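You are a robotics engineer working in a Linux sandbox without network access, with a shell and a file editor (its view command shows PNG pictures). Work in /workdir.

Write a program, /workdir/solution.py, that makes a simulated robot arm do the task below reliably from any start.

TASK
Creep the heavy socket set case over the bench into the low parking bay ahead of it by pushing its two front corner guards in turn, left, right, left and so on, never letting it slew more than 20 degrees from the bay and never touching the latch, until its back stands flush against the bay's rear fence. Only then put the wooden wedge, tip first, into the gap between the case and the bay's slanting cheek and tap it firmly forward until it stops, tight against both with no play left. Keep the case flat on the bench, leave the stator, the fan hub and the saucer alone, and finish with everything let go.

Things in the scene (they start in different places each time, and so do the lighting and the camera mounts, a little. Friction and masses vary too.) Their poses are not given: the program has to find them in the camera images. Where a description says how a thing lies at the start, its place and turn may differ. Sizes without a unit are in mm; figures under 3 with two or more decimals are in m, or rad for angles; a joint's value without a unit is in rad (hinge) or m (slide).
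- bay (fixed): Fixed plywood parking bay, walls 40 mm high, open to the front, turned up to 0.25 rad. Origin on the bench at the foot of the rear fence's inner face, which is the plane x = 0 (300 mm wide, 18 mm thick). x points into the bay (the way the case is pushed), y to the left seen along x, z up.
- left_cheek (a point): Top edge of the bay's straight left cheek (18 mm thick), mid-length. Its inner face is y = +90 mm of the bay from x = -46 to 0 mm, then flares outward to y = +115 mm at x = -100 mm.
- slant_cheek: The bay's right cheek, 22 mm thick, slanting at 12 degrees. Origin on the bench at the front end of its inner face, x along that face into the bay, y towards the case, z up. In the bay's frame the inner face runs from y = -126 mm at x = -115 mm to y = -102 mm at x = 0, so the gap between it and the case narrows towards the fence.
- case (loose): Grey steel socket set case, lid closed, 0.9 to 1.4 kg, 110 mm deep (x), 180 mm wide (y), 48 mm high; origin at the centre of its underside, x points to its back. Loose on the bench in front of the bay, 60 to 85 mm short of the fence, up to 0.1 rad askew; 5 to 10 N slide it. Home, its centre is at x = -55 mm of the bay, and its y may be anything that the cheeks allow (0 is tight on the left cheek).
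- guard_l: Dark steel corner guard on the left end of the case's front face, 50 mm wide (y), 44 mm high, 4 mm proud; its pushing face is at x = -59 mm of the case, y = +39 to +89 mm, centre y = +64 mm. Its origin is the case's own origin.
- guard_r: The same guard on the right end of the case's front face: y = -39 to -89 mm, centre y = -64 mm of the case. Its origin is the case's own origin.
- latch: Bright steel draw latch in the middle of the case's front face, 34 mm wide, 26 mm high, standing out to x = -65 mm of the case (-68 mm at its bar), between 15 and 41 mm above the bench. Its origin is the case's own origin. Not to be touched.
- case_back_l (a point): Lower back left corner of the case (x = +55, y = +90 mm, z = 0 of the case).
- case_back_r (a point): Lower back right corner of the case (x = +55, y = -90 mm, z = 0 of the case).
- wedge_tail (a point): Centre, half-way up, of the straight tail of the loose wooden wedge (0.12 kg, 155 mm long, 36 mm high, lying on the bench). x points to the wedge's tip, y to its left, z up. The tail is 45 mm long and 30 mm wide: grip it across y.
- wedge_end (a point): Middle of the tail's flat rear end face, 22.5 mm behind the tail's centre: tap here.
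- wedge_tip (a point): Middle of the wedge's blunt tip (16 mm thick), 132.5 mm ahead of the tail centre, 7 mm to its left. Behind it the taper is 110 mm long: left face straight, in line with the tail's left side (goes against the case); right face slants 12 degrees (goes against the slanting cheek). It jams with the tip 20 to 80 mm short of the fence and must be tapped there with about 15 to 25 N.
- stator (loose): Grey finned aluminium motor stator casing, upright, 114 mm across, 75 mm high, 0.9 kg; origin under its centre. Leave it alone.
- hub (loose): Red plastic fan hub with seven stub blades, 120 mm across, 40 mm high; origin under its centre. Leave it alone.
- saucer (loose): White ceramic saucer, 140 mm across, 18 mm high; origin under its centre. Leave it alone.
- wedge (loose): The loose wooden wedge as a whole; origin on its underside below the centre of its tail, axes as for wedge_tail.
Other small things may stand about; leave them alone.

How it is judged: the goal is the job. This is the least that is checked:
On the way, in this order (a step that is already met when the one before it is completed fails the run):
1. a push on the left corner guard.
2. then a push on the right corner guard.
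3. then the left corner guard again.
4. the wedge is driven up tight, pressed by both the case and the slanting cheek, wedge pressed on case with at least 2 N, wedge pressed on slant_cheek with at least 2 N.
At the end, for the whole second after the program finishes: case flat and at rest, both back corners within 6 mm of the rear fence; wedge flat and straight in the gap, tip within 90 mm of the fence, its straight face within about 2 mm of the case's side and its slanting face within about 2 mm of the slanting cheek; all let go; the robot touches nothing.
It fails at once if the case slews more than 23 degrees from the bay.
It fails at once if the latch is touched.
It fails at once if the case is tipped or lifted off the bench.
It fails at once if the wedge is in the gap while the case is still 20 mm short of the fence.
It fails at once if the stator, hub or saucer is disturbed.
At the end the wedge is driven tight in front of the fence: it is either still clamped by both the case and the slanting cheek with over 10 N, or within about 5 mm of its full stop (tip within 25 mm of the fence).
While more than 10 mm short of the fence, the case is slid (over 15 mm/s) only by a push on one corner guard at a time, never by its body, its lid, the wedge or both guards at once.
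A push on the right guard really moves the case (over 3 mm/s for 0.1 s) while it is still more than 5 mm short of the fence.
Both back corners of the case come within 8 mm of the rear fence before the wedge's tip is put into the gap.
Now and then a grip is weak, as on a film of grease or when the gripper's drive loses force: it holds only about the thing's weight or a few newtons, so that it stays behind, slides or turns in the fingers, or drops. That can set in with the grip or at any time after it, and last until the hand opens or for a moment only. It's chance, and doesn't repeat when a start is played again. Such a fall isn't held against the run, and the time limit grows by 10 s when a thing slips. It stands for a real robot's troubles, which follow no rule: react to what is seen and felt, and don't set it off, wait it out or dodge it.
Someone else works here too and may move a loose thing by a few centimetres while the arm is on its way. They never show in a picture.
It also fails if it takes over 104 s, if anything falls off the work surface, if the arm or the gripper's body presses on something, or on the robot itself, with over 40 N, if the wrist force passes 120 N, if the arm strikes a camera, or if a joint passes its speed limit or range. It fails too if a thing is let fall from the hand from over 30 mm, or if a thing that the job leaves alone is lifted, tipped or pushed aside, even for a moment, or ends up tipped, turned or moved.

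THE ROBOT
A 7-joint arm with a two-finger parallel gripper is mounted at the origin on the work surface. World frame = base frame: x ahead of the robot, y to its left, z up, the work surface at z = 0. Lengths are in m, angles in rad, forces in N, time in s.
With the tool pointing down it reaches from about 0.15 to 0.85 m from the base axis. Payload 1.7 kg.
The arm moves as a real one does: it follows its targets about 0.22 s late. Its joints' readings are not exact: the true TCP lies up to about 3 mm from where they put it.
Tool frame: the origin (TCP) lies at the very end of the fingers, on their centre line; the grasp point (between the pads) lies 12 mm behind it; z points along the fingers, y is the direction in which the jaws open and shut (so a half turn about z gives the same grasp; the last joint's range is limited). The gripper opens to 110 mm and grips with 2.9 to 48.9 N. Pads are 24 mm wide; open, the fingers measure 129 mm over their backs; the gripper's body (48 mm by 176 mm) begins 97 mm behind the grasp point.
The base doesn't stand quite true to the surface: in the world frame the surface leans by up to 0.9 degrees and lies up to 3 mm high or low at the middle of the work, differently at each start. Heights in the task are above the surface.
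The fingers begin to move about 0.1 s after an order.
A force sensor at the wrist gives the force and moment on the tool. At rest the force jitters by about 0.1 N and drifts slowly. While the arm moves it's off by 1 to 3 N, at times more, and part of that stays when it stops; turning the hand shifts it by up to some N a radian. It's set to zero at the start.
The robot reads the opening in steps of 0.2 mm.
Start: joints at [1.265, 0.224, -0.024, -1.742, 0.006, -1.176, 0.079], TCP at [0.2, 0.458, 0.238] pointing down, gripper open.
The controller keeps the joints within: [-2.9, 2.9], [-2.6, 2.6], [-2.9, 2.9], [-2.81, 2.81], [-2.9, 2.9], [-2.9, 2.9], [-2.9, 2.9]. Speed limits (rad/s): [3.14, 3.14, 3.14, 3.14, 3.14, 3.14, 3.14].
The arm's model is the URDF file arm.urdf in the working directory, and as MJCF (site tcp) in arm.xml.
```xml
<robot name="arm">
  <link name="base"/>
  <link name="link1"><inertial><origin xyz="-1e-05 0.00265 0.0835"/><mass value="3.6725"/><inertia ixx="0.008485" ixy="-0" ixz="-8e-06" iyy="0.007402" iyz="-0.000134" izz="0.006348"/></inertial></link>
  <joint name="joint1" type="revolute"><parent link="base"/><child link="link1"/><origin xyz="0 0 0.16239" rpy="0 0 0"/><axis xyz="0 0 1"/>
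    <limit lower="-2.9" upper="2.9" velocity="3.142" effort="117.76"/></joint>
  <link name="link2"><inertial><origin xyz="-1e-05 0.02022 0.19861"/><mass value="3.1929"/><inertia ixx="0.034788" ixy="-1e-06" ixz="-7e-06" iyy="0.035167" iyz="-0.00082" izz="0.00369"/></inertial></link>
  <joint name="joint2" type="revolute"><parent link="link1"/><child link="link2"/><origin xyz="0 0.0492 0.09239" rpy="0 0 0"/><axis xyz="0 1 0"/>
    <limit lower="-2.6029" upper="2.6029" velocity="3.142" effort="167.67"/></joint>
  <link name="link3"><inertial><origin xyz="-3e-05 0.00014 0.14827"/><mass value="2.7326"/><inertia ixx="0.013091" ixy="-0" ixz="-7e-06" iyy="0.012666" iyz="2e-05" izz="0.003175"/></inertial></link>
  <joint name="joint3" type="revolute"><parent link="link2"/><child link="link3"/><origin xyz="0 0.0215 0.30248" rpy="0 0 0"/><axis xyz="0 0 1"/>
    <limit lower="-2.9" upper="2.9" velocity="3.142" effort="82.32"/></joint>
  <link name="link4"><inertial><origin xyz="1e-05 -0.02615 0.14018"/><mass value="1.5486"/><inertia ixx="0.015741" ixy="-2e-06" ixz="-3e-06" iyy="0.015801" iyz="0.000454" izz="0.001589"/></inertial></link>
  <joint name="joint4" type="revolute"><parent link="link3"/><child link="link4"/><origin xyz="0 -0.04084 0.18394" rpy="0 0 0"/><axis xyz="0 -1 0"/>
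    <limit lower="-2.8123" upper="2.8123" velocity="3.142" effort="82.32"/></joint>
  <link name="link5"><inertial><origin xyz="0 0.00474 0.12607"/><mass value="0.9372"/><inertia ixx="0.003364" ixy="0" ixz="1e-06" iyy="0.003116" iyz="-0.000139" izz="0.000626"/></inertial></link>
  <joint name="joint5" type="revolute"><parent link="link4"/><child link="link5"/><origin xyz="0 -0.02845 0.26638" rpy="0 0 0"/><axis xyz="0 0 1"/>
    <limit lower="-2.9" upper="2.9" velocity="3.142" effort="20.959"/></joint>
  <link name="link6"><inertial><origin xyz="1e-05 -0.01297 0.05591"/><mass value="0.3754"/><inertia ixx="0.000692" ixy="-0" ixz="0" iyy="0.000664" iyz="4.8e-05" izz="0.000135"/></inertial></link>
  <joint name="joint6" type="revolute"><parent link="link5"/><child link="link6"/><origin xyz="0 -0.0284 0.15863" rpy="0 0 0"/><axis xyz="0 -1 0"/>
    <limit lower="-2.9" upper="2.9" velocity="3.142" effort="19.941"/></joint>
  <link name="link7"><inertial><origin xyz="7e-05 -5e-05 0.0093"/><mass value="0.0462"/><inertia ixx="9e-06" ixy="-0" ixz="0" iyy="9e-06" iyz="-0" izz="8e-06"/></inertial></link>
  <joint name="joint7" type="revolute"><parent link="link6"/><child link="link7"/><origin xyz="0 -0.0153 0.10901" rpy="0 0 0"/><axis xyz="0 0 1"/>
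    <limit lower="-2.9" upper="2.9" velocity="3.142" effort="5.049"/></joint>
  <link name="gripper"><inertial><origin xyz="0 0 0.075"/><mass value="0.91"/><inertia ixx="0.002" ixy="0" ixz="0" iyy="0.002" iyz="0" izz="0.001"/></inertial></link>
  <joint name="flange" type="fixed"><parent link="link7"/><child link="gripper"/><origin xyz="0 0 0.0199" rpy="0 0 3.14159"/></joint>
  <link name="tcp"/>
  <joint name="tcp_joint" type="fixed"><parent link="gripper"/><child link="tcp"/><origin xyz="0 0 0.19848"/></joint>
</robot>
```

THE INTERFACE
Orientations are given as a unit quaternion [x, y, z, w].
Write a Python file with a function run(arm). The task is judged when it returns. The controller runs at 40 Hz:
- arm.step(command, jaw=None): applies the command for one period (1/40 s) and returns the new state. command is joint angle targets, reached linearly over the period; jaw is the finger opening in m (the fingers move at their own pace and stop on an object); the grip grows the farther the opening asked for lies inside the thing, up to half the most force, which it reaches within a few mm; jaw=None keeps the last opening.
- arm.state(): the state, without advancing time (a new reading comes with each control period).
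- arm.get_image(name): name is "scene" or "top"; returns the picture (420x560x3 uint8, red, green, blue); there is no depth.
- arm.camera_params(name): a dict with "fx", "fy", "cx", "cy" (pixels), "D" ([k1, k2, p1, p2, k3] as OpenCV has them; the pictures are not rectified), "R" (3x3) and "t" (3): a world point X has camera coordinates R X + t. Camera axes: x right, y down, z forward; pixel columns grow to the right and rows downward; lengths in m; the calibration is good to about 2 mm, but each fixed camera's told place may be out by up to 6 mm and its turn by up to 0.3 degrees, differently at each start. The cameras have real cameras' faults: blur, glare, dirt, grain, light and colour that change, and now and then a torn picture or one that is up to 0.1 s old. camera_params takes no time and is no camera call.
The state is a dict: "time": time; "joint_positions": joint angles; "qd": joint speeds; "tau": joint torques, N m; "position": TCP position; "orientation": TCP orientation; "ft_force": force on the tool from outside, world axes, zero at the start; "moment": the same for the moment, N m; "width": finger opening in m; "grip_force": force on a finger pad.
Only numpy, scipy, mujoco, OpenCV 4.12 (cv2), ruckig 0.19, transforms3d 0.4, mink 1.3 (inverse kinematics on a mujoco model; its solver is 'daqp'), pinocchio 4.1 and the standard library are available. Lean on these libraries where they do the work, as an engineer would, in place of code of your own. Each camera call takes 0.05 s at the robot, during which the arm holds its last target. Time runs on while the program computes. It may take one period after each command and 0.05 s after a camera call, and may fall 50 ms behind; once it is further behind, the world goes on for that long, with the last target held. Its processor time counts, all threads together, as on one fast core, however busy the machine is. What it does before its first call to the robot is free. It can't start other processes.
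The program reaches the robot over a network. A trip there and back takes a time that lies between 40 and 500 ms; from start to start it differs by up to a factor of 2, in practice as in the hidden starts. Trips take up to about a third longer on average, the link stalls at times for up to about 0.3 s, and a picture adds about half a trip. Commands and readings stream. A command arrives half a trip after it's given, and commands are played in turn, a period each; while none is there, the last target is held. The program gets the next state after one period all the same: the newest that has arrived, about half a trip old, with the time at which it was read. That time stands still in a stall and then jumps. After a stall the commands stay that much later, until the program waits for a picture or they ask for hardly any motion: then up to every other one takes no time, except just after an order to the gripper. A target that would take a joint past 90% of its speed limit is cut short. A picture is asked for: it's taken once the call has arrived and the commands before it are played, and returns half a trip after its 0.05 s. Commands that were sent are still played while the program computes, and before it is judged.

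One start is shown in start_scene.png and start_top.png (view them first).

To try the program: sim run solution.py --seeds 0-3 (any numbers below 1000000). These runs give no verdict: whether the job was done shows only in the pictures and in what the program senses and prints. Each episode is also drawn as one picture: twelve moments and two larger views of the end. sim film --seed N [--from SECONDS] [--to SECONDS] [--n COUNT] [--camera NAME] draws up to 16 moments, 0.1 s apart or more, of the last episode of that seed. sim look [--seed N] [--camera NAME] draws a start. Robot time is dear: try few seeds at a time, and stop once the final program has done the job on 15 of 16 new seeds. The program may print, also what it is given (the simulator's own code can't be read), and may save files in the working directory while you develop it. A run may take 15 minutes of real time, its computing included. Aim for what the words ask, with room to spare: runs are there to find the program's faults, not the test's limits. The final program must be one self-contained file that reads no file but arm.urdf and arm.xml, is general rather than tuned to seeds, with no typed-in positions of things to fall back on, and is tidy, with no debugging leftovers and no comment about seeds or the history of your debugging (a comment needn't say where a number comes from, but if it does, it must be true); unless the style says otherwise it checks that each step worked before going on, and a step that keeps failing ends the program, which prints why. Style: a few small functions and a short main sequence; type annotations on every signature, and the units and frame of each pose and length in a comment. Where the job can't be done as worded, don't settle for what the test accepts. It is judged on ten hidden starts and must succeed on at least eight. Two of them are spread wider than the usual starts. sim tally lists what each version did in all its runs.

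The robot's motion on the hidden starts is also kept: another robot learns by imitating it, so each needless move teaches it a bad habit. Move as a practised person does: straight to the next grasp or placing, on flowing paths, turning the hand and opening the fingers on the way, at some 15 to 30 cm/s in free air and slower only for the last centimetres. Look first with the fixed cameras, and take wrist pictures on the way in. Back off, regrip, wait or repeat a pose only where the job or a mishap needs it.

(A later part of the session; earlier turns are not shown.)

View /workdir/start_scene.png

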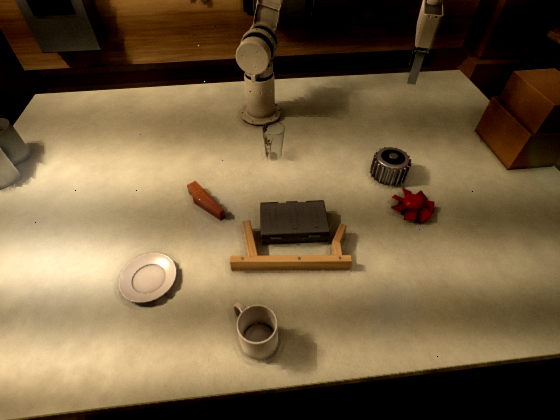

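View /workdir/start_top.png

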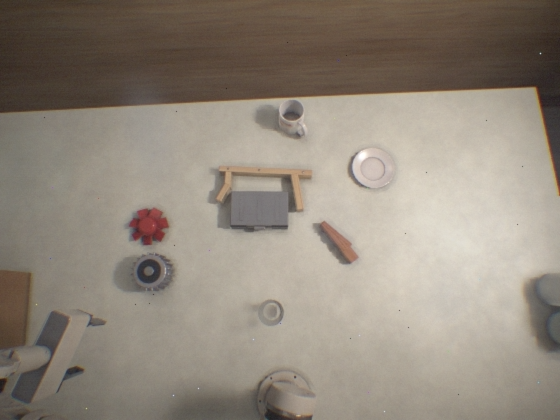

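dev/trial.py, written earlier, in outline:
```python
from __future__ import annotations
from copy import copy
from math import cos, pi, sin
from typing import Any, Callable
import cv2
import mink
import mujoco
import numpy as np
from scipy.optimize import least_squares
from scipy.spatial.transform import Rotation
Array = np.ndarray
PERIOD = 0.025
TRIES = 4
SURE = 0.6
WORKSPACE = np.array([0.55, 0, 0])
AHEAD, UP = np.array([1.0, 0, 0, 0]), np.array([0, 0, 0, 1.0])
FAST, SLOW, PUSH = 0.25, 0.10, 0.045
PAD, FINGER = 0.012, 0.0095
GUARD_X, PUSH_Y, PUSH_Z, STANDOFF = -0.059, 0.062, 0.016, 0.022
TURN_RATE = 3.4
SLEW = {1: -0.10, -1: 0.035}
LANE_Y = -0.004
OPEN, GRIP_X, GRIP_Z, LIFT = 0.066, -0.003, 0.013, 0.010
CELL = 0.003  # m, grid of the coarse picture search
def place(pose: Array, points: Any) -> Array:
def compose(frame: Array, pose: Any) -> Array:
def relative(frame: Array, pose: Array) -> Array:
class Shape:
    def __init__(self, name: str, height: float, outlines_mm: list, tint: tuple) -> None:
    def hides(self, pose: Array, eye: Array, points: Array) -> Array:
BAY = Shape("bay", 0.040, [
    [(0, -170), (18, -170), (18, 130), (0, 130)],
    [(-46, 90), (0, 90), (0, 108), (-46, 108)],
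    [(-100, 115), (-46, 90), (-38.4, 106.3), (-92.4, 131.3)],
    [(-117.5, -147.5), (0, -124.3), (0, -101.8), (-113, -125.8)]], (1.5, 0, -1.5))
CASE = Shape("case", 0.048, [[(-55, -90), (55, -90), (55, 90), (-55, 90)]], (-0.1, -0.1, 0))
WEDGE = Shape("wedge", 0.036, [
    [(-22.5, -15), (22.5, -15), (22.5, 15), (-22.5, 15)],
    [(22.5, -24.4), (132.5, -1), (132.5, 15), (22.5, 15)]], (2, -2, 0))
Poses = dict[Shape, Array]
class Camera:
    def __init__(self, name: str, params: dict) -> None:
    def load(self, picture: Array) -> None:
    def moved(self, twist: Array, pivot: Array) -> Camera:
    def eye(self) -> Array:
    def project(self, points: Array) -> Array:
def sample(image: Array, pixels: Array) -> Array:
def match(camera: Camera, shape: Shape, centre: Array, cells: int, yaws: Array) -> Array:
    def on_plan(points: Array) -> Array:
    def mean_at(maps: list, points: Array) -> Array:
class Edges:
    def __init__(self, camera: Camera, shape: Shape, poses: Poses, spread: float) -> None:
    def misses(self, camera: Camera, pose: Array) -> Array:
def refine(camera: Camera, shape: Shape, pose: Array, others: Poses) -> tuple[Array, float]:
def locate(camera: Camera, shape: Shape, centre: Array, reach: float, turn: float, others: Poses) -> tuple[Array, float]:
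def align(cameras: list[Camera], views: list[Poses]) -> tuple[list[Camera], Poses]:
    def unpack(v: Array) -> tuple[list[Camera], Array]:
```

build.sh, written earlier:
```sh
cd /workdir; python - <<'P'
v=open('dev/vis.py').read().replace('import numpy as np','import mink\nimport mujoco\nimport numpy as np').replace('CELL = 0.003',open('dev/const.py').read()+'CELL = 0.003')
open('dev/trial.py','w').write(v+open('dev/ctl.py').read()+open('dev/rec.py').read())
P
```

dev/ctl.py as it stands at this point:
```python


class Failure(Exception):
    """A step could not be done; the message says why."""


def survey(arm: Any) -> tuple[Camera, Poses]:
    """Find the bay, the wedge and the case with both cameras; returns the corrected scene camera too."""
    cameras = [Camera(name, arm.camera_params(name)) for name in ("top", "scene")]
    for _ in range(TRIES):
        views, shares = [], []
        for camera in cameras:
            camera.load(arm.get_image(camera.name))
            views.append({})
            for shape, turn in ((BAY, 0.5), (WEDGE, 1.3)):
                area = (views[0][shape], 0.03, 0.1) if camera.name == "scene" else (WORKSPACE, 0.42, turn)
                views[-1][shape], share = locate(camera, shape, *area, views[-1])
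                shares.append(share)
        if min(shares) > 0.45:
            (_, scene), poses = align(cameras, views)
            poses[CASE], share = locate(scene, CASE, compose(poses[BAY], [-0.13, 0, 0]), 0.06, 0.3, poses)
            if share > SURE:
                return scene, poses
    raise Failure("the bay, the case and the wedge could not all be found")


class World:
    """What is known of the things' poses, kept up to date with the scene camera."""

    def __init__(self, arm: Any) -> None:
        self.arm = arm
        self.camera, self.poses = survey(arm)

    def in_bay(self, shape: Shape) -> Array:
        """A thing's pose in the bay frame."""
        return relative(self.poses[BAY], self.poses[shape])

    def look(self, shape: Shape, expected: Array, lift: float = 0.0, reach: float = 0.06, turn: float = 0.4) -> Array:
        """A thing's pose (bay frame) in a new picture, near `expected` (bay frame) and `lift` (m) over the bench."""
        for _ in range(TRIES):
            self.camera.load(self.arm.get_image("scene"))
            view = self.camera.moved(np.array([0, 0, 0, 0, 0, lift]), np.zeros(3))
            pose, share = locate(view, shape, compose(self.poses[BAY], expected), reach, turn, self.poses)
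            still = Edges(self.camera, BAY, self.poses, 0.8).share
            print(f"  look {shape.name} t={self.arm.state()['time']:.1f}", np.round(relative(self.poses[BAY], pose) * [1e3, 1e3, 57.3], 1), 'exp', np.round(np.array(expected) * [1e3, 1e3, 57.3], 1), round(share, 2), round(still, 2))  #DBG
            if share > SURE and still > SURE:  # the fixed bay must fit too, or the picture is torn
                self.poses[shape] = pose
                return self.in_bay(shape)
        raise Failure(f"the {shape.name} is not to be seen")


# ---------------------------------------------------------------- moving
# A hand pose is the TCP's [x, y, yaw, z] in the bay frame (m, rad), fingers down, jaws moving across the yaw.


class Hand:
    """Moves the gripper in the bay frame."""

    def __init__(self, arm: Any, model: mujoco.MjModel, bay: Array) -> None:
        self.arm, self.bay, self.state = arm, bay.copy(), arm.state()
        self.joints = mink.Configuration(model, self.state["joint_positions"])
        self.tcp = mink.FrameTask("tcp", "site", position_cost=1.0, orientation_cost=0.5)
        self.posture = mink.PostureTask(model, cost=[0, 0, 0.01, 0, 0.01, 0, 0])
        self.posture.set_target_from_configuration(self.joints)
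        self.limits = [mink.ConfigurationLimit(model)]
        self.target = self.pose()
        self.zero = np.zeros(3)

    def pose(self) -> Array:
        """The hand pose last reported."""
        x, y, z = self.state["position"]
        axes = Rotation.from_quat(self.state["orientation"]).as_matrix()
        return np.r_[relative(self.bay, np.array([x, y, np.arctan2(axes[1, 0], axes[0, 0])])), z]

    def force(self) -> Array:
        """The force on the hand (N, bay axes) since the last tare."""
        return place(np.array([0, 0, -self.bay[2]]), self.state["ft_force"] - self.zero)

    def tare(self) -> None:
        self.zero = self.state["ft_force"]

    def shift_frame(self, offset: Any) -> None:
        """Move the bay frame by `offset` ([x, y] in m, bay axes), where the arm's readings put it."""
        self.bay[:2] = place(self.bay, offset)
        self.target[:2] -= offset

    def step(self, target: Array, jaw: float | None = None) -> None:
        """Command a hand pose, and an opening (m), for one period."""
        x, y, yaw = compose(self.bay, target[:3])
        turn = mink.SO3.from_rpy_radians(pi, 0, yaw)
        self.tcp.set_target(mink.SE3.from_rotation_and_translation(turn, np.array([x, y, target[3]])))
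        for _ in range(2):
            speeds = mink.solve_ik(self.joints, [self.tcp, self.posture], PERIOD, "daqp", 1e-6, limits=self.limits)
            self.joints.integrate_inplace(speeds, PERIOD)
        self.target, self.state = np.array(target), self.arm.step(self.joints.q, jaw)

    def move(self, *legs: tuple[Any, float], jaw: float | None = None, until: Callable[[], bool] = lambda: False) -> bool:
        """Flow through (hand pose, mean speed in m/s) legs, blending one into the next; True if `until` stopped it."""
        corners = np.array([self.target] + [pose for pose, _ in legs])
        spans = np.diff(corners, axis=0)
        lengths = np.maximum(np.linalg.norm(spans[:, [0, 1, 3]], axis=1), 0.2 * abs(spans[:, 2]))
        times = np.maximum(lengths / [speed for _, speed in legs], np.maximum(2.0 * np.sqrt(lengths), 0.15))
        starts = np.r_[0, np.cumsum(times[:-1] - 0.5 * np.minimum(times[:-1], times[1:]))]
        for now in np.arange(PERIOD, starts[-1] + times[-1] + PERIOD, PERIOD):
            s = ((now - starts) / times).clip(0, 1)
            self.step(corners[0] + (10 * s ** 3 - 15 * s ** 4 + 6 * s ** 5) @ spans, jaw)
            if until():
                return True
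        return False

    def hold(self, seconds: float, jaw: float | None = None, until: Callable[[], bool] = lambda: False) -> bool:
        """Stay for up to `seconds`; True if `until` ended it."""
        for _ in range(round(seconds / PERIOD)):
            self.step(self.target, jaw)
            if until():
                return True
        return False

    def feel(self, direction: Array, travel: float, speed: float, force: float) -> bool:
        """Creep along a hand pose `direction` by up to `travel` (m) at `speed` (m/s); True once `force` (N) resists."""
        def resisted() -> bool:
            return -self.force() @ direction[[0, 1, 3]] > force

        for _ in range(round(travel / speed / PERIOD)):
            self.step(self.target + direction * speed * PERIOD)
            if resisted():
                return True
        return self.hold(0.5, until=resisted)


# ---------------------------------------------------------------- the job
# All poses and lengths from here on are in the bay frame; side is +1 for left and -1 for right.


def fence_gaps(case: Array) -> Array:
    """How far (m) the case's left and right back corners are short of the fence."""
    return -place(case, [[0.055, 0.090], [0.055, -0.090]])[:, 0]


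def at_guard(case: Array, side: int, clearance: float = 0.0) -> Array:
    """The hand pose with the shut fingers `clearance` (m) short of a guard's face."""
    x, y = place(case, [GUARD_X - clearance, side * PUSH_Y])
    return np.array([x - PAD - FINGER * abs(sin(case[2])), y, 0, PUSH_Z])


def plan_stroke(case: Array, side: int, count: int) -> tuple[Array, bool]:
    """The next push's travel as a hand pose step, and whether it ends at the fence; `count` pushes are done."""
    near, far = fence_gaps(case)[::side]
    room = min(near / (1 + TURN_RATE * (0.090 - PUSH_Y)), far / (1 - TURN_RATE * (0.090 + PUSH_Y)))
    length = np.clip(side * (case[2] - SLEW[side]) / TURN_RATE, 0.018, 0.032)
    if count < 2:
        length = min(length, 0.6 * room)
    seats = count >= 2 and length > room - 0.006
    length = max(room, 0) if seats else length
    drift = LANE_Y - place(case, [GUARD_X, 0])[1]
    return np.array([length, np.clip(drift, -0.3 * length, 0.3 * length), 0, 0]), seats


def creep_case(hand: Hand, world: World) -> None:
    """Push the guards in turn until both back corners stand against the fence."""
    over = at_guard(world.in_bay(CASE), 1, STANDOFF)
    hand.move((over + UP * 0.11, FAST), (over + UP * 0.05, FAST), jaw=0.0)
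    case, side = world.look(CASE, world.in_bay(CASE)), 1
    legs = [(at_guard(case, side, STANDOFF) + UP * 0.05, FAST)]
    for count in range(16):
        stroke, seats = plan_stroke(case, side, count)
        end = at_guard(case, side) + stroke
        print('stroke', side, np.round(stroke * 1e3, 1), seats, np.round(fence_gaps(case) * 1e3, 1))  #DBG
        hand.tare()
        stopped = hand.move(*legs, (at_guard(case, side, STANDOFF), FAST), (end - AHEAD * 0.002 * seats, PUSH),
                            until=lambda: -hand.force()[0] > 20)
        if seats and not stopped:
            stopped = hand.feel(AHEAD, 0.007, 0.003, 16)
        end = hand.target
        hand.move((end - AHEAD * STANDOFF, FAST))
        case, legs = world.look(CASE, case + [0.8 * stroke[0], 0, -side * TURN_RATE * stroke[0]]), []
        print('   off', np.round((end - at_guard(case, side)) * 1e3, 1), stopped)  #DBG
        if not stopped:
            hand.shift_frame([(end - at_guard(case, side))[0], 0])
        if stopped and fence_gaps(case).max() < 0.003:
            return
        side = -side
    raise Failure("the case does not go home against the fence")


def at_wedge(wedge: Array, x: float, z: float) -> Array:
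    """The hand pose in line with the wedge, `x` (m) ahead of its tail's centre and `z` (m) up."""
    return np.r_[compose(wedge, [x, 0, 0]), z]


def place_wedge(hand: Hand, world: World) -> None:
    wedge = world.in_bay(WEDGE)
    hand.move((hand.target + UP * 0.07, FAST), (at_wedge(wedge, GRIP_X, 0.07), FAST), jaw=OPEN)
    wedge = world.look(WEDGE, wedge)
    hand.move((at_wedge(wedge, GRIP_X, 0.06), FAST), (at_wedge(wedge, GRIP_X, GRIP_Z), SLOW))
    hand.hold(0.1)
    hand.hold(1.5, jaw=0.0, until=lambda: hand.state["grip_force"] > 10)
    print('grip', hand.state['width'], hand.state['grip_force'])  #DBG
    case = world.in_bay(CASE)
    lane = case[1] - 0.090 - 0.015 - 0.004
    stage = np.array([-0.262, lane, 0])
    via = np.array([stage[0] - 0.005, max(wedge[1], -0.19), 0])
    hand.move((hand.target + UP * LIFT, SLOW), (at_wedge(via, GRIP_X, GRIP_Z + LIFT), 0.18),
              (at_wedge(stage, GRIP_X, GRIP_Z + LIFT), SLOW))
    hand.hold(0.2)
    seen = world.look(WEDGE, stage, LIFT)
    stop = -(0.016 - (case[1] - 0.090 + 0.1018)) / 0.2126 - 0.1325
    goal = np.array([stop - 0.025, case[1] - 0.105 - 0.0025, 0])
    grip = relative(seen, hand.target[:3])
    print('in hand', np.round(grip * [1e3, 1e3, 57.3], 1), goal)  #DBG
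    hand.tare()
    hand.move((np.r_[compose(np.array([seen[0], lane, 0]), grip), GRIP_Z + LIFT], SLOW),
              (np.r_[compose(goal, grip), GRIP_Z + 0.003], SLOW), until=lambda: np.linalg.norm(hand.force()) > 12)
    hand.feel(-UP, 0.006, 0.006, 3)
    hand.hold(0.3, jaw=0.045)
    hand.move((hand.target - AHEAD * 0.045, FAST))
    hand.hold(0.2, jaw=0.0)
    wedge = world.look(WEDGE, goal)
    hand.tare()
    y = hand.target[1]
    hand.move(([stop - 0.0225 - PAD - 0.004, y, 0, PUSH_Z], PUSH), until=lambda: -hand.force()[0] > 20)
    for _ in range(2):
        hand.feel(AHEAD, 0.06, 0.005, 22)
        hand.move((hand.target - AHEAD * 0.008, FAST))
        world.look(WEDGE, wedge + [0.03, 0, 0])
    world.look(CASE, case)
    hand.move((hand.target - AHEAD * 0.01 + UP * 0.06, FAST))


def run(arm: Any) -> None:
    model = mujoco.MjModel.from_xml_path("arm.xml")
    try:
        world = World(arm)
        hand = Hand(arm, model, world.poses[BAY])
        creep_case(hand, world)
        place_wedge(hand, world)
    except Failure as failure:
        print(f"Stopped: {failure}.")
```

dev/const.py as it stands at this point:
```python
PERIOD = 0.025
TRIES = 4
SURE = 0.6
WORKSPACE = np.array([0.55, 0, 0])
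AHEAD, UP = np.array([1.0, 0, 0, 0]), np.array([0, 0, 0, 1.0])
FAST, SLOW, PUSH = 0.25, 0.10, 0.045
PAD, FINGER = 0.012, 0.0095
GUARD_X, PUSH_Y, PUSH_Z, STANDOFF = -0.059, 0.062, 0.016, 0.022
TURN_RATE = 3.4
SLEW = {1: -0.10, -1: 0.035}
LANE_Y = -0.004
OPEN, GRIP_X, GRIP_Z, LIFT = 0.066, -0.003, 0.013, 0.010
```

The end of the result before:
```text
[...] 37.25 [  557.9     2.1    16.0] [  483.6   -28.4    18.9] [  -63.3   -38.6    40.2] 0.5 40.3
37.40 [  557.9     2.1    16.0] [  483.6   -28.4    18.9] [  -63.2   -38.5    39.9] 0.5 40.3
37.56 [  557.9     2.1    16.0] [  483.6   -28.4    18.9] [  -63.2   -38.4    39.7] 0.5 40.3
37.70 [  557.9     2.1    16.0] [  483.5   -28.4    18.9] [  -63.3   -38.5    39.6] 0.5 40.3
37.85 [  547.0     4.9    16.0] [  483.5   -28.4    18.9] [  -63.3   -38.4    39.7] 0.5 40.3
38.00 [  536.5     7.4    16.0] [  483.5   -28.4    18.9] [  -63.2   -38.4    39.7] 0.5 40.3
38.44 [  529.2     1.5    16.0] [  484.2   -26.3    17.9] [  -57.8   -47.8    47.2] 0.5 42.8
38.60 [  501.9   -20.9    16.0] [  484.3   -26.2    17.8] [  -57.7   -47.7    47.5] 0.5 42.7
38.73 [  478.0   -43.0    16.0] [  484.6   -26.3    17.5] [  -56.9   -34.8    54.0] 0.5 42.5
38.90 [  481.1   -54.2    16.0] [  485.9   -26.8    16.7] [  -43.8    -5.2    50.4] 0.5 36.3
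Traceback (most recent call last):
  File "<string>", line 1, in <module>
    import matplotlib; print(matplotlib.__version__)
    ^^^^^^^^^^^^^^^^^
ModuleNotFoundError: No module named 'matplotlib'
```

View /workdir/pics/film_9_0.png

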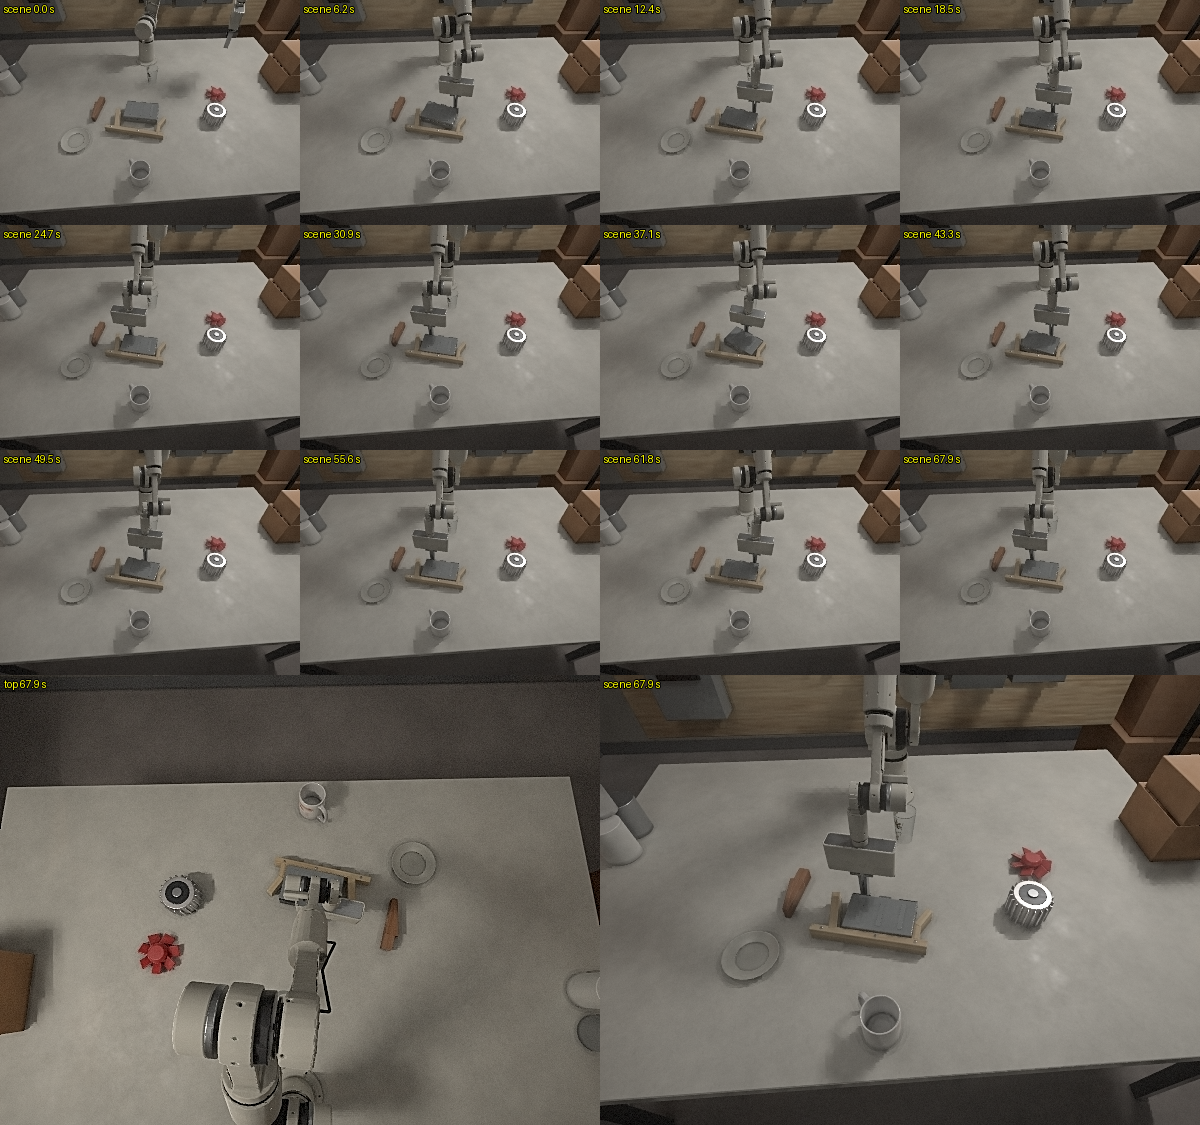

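```bash
cd /workdir; cat > dev/stiff.py <<'E'
import sys,pickle,numpy as np,mujoco
np.set_printoptions(suppress=True,linewidth=200,precision=3)
d=pickle.load(open(f'data/r_{sys.argv[1]}.pkl','rb'))
m=mujoco.MjModel.from_xml_path('arm.xml'); D=mujoco.MjData(m)
A=[];B=[];L=d['log']
for i in range(20,len(L)):
    c,j,s=L[i]
    if np.abs(s['qd']).max()<.01 and np.abs(c-L[i-16][0]).max()<.004 and np.linalg.norm(s['ft_force'])>6:
        D.qpos[:]=s['joint_positions']; mujoco.mj_forward(m,D); jp=np.zeros((3,7));jr=np.zeros((3,7)); mujoco.mj_jacSite(m,D,jp,jr,0)
        A.append(-jp.T@s['ft_force']);B.append(L[i-14][0]-s['joint_positions']);J=jp
A=np.array(A);B=np.array(B);print(len(A))
C=(A*B).sum(0)/(A*A).sum(0);print('K',1/C,'res',(B-A*C).std(0)*1e3,B.std(0)*1e3)
print(J@np.diag(C)@J.T*1e3)
E
python dev/stiff.py 0.01248
python - <<'E'
import pickle,cv2,numpy as np
d=pickle.load(open('/workdir/data/r_0.01248.pkl','rb'))
ims=[cv2.resize(i[2][110:290,190:370,::-1],None,fx=4,fy=4,interpolation=cv2.INTER_CUBIC) for i in (d['img'][2],d['img'][4],d['img'][-1])]
cv2.imwrite('/workdir/pics/z.png',(255*(np.hstack(ims)/255)**.7).astype('uint8'))
E
```

View /workdir/pics/z.png

```text
457
K [1520.38  1718.199 1076.195 1103.394  468.836  299.258   -0.   ] res [ 0.7    0.592  1.066  0.718  0.525 16.087  1.149] [ 2.484  1.763  4.569  5.503  4.028 26.332  1.151]
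[[ 0.798  0.016  0.204]
 [ 0.016  0.565 -0.069]
 [ 0.204 -0.069  0.221]]
```

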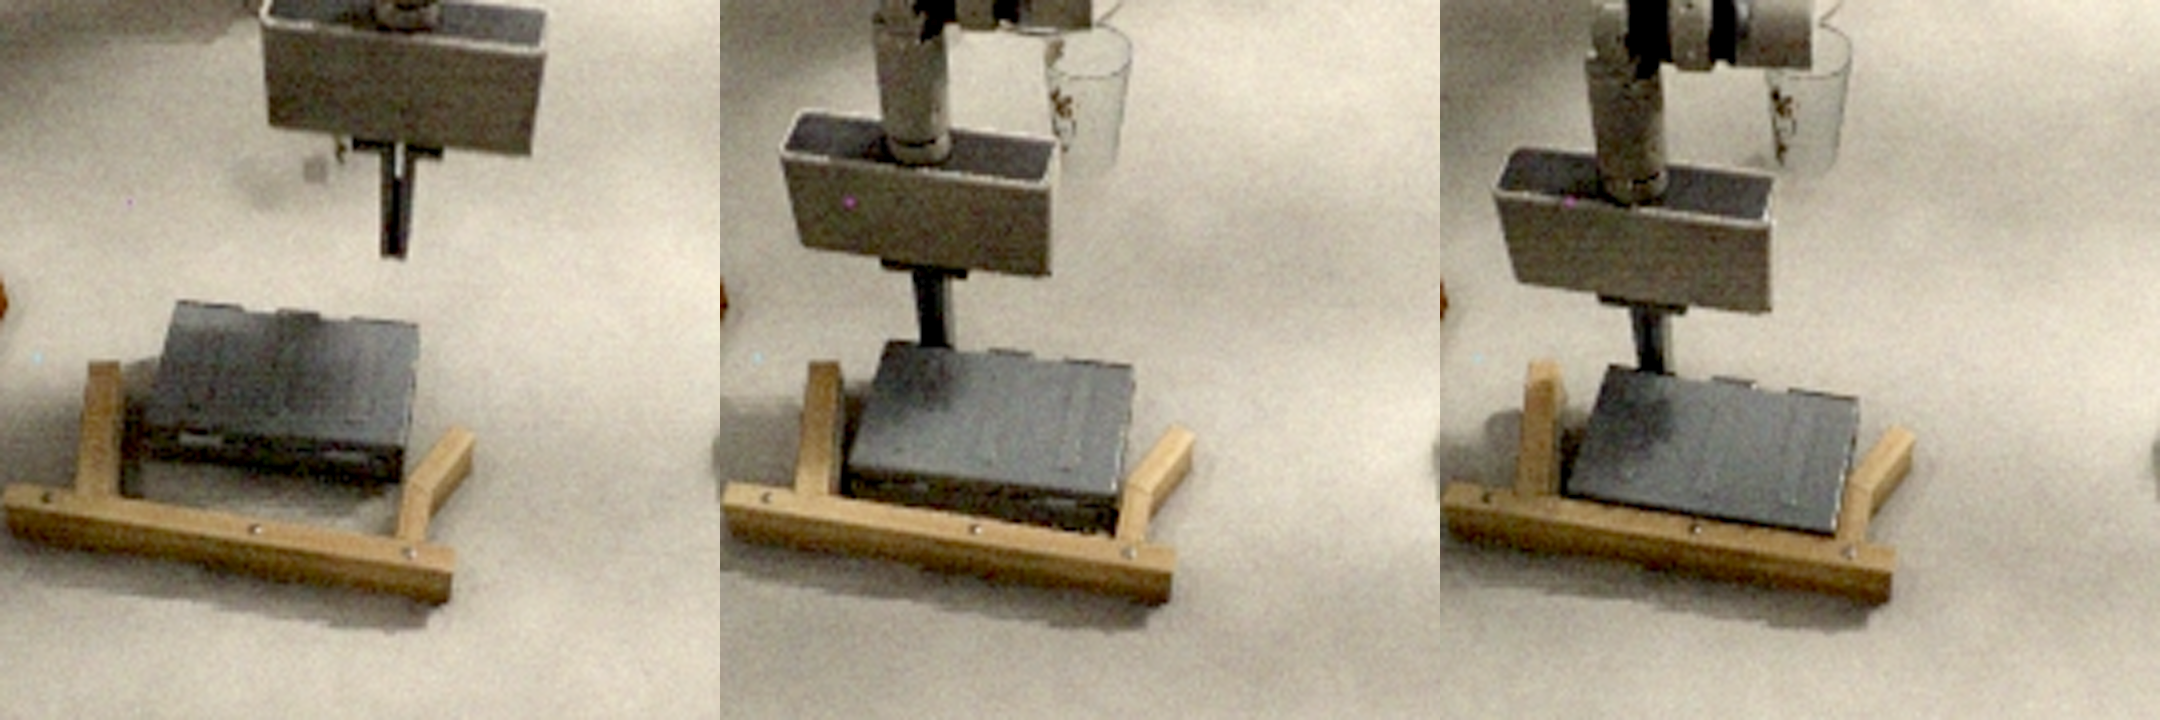

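```bash
cd /workdir; python - <<'E'
s=open('dev/ctl.py').read()
s=s[:s.index('    def feel(')]
s=s.replace('''        self.zero = np.zeros(3)
''','''        self.zero = np.zeros(3)
''').replace("self.arm, self.bay, self.state = arm, bay.copy(), arm.state()","self.arm, self.bay = arm, bay.copy()").replace('''    def pose(self) -> Array:''','''    @property
    def state(self) -> dict:
        return self.arm.state()

    def pose(self) -> Array:''').replace("self.target, self.state = np.array(target), self.arm.step(self.joints.q, jaw)","self.arm.step(self.joints.q, jaw)\n        self.target = np.array(target)")
s+='''    def press(self, force: float, slope: float, limit: float) -> None:
        """Push ahead with about `force` (N), veering left by `slope`, until stalled or at x = `limit` (m).

        The target leads the reported pose by the arm's give, so a late reading cannot raise the force.
        """
        start, lead, trail = self.target, 0.0, []
        for _ in range(round(8 / PERIOD)):
            x, now = self.pose()[0], self.state["time"]
            trail.append((now, x, self.target[0]))
            step = np.clip(0.2 * (x + force * GIVE[0] - self.target[0]), 0, PUSH * PERIOD)
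            lead = np.clip((self.target[0] + step - x) / GIVE[0], 0, force)
            self.step(np.array([self.target[0] + step, start[1] + slope * max(x - start[0], 0), 0,
                                start[3] + lead * GIVE[3]]))
            earlier = [past for time, past, _ in trail if time <= now - 0.3]
            stalled = bool(earlier) and x - earlier[-1] < 0.0003 and -self.force()[0] > 0.7 * force
            if stalled or x > limit:
                return


# ---------------------------------------------------------------- the job
# All poses and lengths from here on are in the bay frame; side is +1 for left and -1 for right.


def back_corners(case: Array) -> Array:
    """The case's left and right back corners, [x, y] in m."""
    return place(case, [[0.055, 0.090], [0.055, -0.090]])


def slant_y(x: float) -> float:
    """The y (m) of the slanting cheek's inner face at `x` (m)."""
    return -0.1018 + SLANT * x


def at_guard(case: Array, side: int) -> Array:
    """The hand pose in which the shut fingers touch a guard."""
    x, y = place(case, [GUARD_X, side * PUSH_Y])
    return np.array([x - PAD - FINGER * abs(sin(case[2])), y, 0, PUSH_Z])


def pushed(case: Array, side: int, travel: Array) -> Array:
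    """The case's pose after the fingers have pushed a guard through `travel` ([x, y], m) without slipping."""
    contact = np.array([GUARD_X, side * PUSH_Y])
    yaw = case[2] - TURN_RATE * (side * travel[0] + travel[1])
    return np.r_[place(case, contact) + travel - place(np.array([0, 0, yaw]), contact), yaw]


def plan_stroke(case: Array, side: int) -> tuple[Array, Array]:
    """The longest push that keeps the case fairly straight and off the cheeks: its hand pose step and the case after it."""
    drift = LANE_Y - place(case, [GUARD_X, 0])[1]
    heading = np.array([1, np.clip(drift / 0.025, -0.4, 0.4)])
    for length in np.arange(0, 0.0325, 0.0005):
        after = pushed(case, side, length * heading)
        left, right = back_corners(after)
        room = right[1] - slant_y(right[0]) if side > 0 else np.interp(left[0], [-0.1, -0.046], [0.115, 0.09]) - left[1]
        if (left if side > 0 else right)[0] >= 0 or length >= 0.008 and (room < 0.0015 or -side * after[2] > MAX_SLEW):
            break
    return np.r_[length * heading, 0, 0], after


def creep_case(hand: Hand, world: World) -> None:
    """Push the guards in turn until both back corners stand against the fence."""
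    back = -AHEAD * STANDOFF
    over = at_guard(world.in_bay(CASE), 1) + back
    hand.move((over + UP * 0.11, FAST), (over + UP * 0.05, FAST), jaw=0.0)
    case = world.look(CASE, world.in_bay(CASE))
    hand.tare()
    leave, was_firm, idle = at_guard(case, 1) + back + UP * 0.05, False, 0
    for count in range(MAX_PUSHES):
        side = -1 if count % 2 else 1
        stroke, expected = plan_stroke(case, side)
        seats = back_corners(expected)[count % 2, 0] > -0.002
        touch = at_guard(case, side)
        start = touch + back - [0, STANDOFF * stroke[1] / max(stroke[0], 0.008), 0, 0]
        print('stroke', side, np.round(stroke * 1e3, 1), seats, np.round(back_corners(case).ravel() * 1e3, 1))  #DBG
        hand.move((leave, FAST), (start, FAST), (touch + stroke + GIVE * (SEAT_FORCE if seats else SLIDE_FORCE), PUSH),
                  until=lambda: np.linalg.norm(hand.force()) > 25 and hand.target[0] > touch[0] and abs(hand.pose()[1] - touch[1]) < 0.03)
        hand.hold(0.15)
        before, case = case, world.look(CASE, expected)
        firm, moved = -hand.force()[0] > 0.6 * SEAT_FORCE, at_guard(case, side)[0] - touch[0] > 0.003
        print('   off', np.round((hand.pose() - at_guard(case, side)) * 1e3, 1), np.round(hand.force(), 1))  #DBG
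        if firm or moved:
            hand.shift_frame([np.clip((hand.pose() - at_guard(case, side))[0], -0.012, 0.012), 0])
        gaps = -back_corners(case)[:, 0]
        if count >= 2 and firm and (gaps.max() < 0.003 and np.ptp(gaps) < 0.0015 or was_firm and gaps.max() < 0.005):
            return
        idle = 0 if moved else idle + 1
        if idle > 4:
            break
        leave, was_firm = at_guard(case, side) + back, firm
    raise Failure("the case does not go home against the fence")


def at_wedge(wedge: Array, x: float, z: float) -> Array:
    """The hand pose in line with the wedge, `x` (m) ahead of its tail's centre and `z` (m) up."""
    return np.r_[compose(wedge, [x, 0, 0]), z]


def grasp_wedge(hand: Hand, world: World) -> bool:
    """Take the wedge by its tail; True if the tail is between the fingers."""
    wedge = world.in_bay(WEDGE)
    rise = np.r_[hand.pose()[:3] - [0.012, 0, 0], HOVER_Z]
    hand.move((rise - [0, 0, 0, HOVER_Z - PUSH_Z], FAST), (rise, FAST))
    hand.move((at_wedge(wedge, GRIP_X, HOVER_Z), FAST), jaw=OPEN)
    wedge = world.look(WEDGE, wedge)
    hand.tare()
    if hand.move((at_wedge(wedge, GRIP_X, HOVER_Z - 0.005), FAST), (at_wedge(wedge, GRIP_X, GRIP_Z), SLOW),
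                 until=lambda: hand.force()[2] > 10):
        return False
    hand.hold(0.1)
    hand.hold(1.5, jaw=0.0, until=lambda: hand.state["grip_force"] > 10)
    print('grip', hand.state['width'], hand.state['grip_force'])  #DBG
    return holds_tail(hand)


def holds_tail(hand: Hand) -> bool:
    return abs(hand.state["width"] - 0.030) < 0.005


def insert_wedge(hand: Hand, world: World) -> None:
    """Carry the wedge low round the slanting cheek and slide it tip first into the gap, until almost snug."""
    case_side = world.in_bay(CASE)[1] - 0.090
    snug_x = (case_side - 0.016 - slant_y(0)) / SLANT - TIP_X
    ready, goal = np.array([-0.128 - TIP_X, case_side - 0.020, 0]), np.array([snug_x - 0.014, case_side - 0.0165, 0])
    round_cheek = np.array([ready[0] - 0.005, max(world.in_bay(WEDGE)[1], -0.19), 0])
    z = GRIP_Z + LIFT
    hand.move((hand.target + UP * LIFT, SLOW), (at_wedge(round_cheek, GRIP_X, z), 0.18), (at_wedge(ready, GRIP_X, z), SLOW))
    hand.hold(0.15)
    wedge = world.look(WEDGE, ready, LIFT)
    grip = relative(wedge, hand.pose()[:3])
    print('in hand', np.round(grip * [1e3, 1e3, 57.3], 1), goal, hand.force(), hand.state['width'])  #DBG
    hand.shift_frame([0, grip[1]])
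    grip[1] = 0
    hand.tare()
    hand.move((np.r_[compose(np.array([wedge[0], ready[1], 0]), grip), z], SLOW),
              (np.r_[compose(goal, grip), GRIP_Z + 0.003], SLOW), until=lambda: np.linalg.norm(hand.force()) > 12)
    hand.hold(0.15)
    hand.hold(1.0, jaw=0.046, until=lambda: hand.state["width"] > 0.034)
    hand.move((hand.target - AHEAD * 0.045, FAST))
    hand.hold(0.1, jaw=0.0)
    world.look(WEDGE, goal)


def tap_wedge(hand: Hand, world: World) -> None:
    """Tap the wedge's end with the shut fingers until it goes no further."""
    hand.hold(1.0, jaw=0.0, until=lambda: hand.state["width"] < 0.004)
    hand.tare()
    touch = at_wedge(world.in_bay(WEDGE), END_X - PAD, GRIP_Z) * [1, 1, 0, 1]
    hand.move((touch, SLOW))
    for _ in range(8):
        hand.press(TAP_FORCE, SLANT, -0.175)
        before, touch = touch, np.r_[hand.pose()[0], hand.target[1], 0, GRIP_Z]
        print('tap', np.round(hand.pose() * 1e3, 1), np.round(hand.force(), 1), hand.state['time'])  #DBG
        if touch[0] - before[0] < 0.0007:
            break
        hand.move((touch - AHEAD * 0.007, FAST), (touch + GIVE * TAP_FORCE * 0.5, PUSH))
    hand.move((touch - AHEAD * 0.02, FAST), (touch - AHEAD * 0.02 + UP * 0.06, FAST))
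    world.look(WEDGE, np.array([-0.155, -0.105, 0]))
    world.look(CASE, world.in_bay(CASE))


def run(arm: Any) -> None:
    model = mujoco.MjModel.from_xml_path("arm.xml")
    try:
        world = World(arm)
        hand = Hand(arm, model, world.poses[BAY])
        creep_case(hand, world)
        grasp_wedge(hand, world)
        insert_wedge(hand, world)
        tap_wedge(hand, world)
    except Failure as failure:
        print(f"Stopped: {failure}.")
'''
open('dev/ctl.py','w').write(s)
c=open('dev/const.py').read().replace('TURN_RATE = 3.4\nSLEW = {1: -0.10, -1: 0.035}\nLANE_Y = -0.004','TURN_RATE = 6.0\nMAX_SLEW = 0.12\nLANE_Y = -0.006').replace('0.013, 0.010','0.013, 0.008')
c+='''GIVE = np.array([0.00057, 0, 0, 0.00016])
SLANT = 0.2126
MAX_PUSHES = 16
SLIDE_FORCE, SEAT_FORCE, TAP_FORCE = 2, 12, 23
HOVER_Z = 0.07
TIP_X, END_X = 0.1325, -0.0225
'''
open('dev/const.py','w').write(c)
E
sh dev/build.sh; cat > dev/t2.py <<'E'
import sys; sys.path.insert(0,'dev')
from trial import *
np.set_printoptions(suppress=True,precision=1)
for c in ([-.14,-.011,-.1],[-.115,-.005,.1],[-.14,-.005,.1],[-.115,-.012,-.1],[-.14,-.028,0],[-.14,.015,0],[-.09,-.008,0]):
    c=np.array(c); print('start',c*[1e3,1e3,57.3])
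    for n in range(16):
        s,c=plan_stroke(c,-1 if n%2 else 1); print('   ',s[:2]*1e3,c*[1e3,1e3,57.3],back_corners(c).ravel()*1e3)
        if back_corners(c)[:,0].min()>-.001:break
E
python dev/t2.py
```

```text
start [-140.   -11.    -5.7]
    [ 8.  -0.3] [-135.2  -13.6   -8.4] [ -67.7   67.4  -93.9 -110.7]
    [32.  -1.2] [-115.    -2.6    3. ] [-64.8  90.2 -55.3 -89.5]
    [29.5 -0.4] [-96.6 -12.8  -7. ] [ -31.1   69.8  -53.  -108.9]
    [26.5 -0.3] [-79.7  -3.3   2.2] [-28.3  88.8 -21.2 -91.1]
    [20.  -0.3] [-67.2 -10.4  -4.5] [  -5.2   75.   -19.4 -104.5]
    [16.5 -0.1] [-56.7  -4.5   1.2] [ -3.6  86.6   0.2 -93.3]
    [ 3.5 -0. ] [-54.5  -5.8   0. ] [  0.5  84.2   0.6 -95.8]
start [-115.    -5.     5.7]
    [31.   6.1] [-97.9 -11.9  -7. ] [ -32.3   70.7  -54.3 -107.9]
    [25.5 -1.4] [-82.   -3.3   2.2] [-30.5  88.7 -23.5 -91.1]
    [21.  -0.3] [-68.8 -10.8  -4.9] [  -6.4   74.2  -21.7 -105.1]
    [18.5 -0.2] [-57.1  -4.2   1.5] [ -4.5  87.3   0.3 -92.6]
    [ 4. -0.] [-54.5  -5.6   0.2] [  0.2  84.5   0.7 -95.5]
start [-140.    -5.     5.7]
    [31.   6.1] [-122.9  -11.9   -7. ] [ -57.3   70.7  -79.3 -107.9]
    [32.  -1.7] [-103.2   -1.4    4.6] [-55.5  92.7 -41.2 -86.7]
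    [32.   0.1] [-83.3 -12.4  -6.5] [ -18.5   70.8  -38.8 -108.1]
    [25.  -0.2] [-67.3  -3.4   2.2] [-15.8  88.7  -8.9 -91.2]
    [14.  -0.2] [-58.5  -8.5  -2.5] [   0.5   79.    -7.5 -100.8]
    [ 6.5 -0. ] [-54.3  -6.1  -0.3] [  1.1  83.6   0.2 -96.4]
start [-115.   -12.    -5.7]
    [8. 0.] [-110.3  -14.4   -8.5] [ -42.6   66.5  -69.2 -111.6]
    [30.5 -0.4] [-90.7  -3.2   2.1] [-39.   88.7 -32.4 -91.2]
    [24.  -0.5] [-75.6 -11.8  -5.9] [ -11.6   72.   -30.3 -107. ]
    [23.5 -0.3] [-60.7  -3.4   2.2] [ -9.3  88.7  -2.2 -91.2]
    [ 8.  -0.1] [-55.6  -6.3  -0.5] [  0.1  83.2  -1.4 -96.8]
    [ 1.5 -0. ] [-54.7  -5.8   0. ] [  0.3  84.2   0.4 -95.8]
start [-140.  -28.    0.]
    [8.  3.2] [-136.3  -28.6   -3.9] [ -75.4   57.5  -87.5 -122.1]
    [32.  12.8] [-111.4   -9.     2.8] [-60.8  83.6 -52.1 -96.2]
    [23.   5.3] [-99.3 -13.3  -7. ] [ -33.7   69.4  -55.6 -109.3]
    [26.5  0.1] [-82.2  -3.4   2.1] [-30.5  88.5 -23.9 -91.3]
    [20.5 -0.3] [-69.3 -10.7  -4.8] [  -6.9   74.3  -22.1 -105. ]
    [19.  -0.2] [-57.3  -3.9   1.8] [ -5.1  87.7   0.5 -92.2]
    [ 4.5 -0. ] [-54.4  -5.6   0.2] [  0.2  84.6   1.  -95.4]
start [-140.   15.    0.]
    [ 32.  -12.8] [-115.5   -4.2   -6.6] [-50.5  78.9 -71.2 -99.9]
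    [23.5 -8.1] [-103.5   -0.9    4.3] [-55.4  93.  -42.  -86.5]
    [32. -1.] [-83.3 -12.6  -6.4] [ -18.6   70.7  -38.6 -108.2]
    [25. -0.] [-67.2  -3.4   2.2] [-15.7  88.6  -8.8 -91.2]
    [13.5 -0.2] [-58.7  -8.3  -2.4] [   0.    79.3   -7.5 -100.5]
    [ 6.5 -0. ] [-54.6  -6.   -0.1] [  0.7  83.9   0.2 -96.1]
start [-90.  -8.   0.]
    [16.5  1.3] [-80.5 -12.6  -6.1] [ -16.2   71.   -35.4 -108. ]
    [24.5  0.3] [-64.6  -3.4   2.2] [-13.1  88.6  -6.2 -91.3]
    [11.5 -0.1] [-57.4  -7.6  -1.7] [  0.3  80.7  -5.1 -99.2]
    [ 4.5 -0. ] [-54.5  -6.   -0.2] [  0.7  83.8   0.2 -96.2]
```

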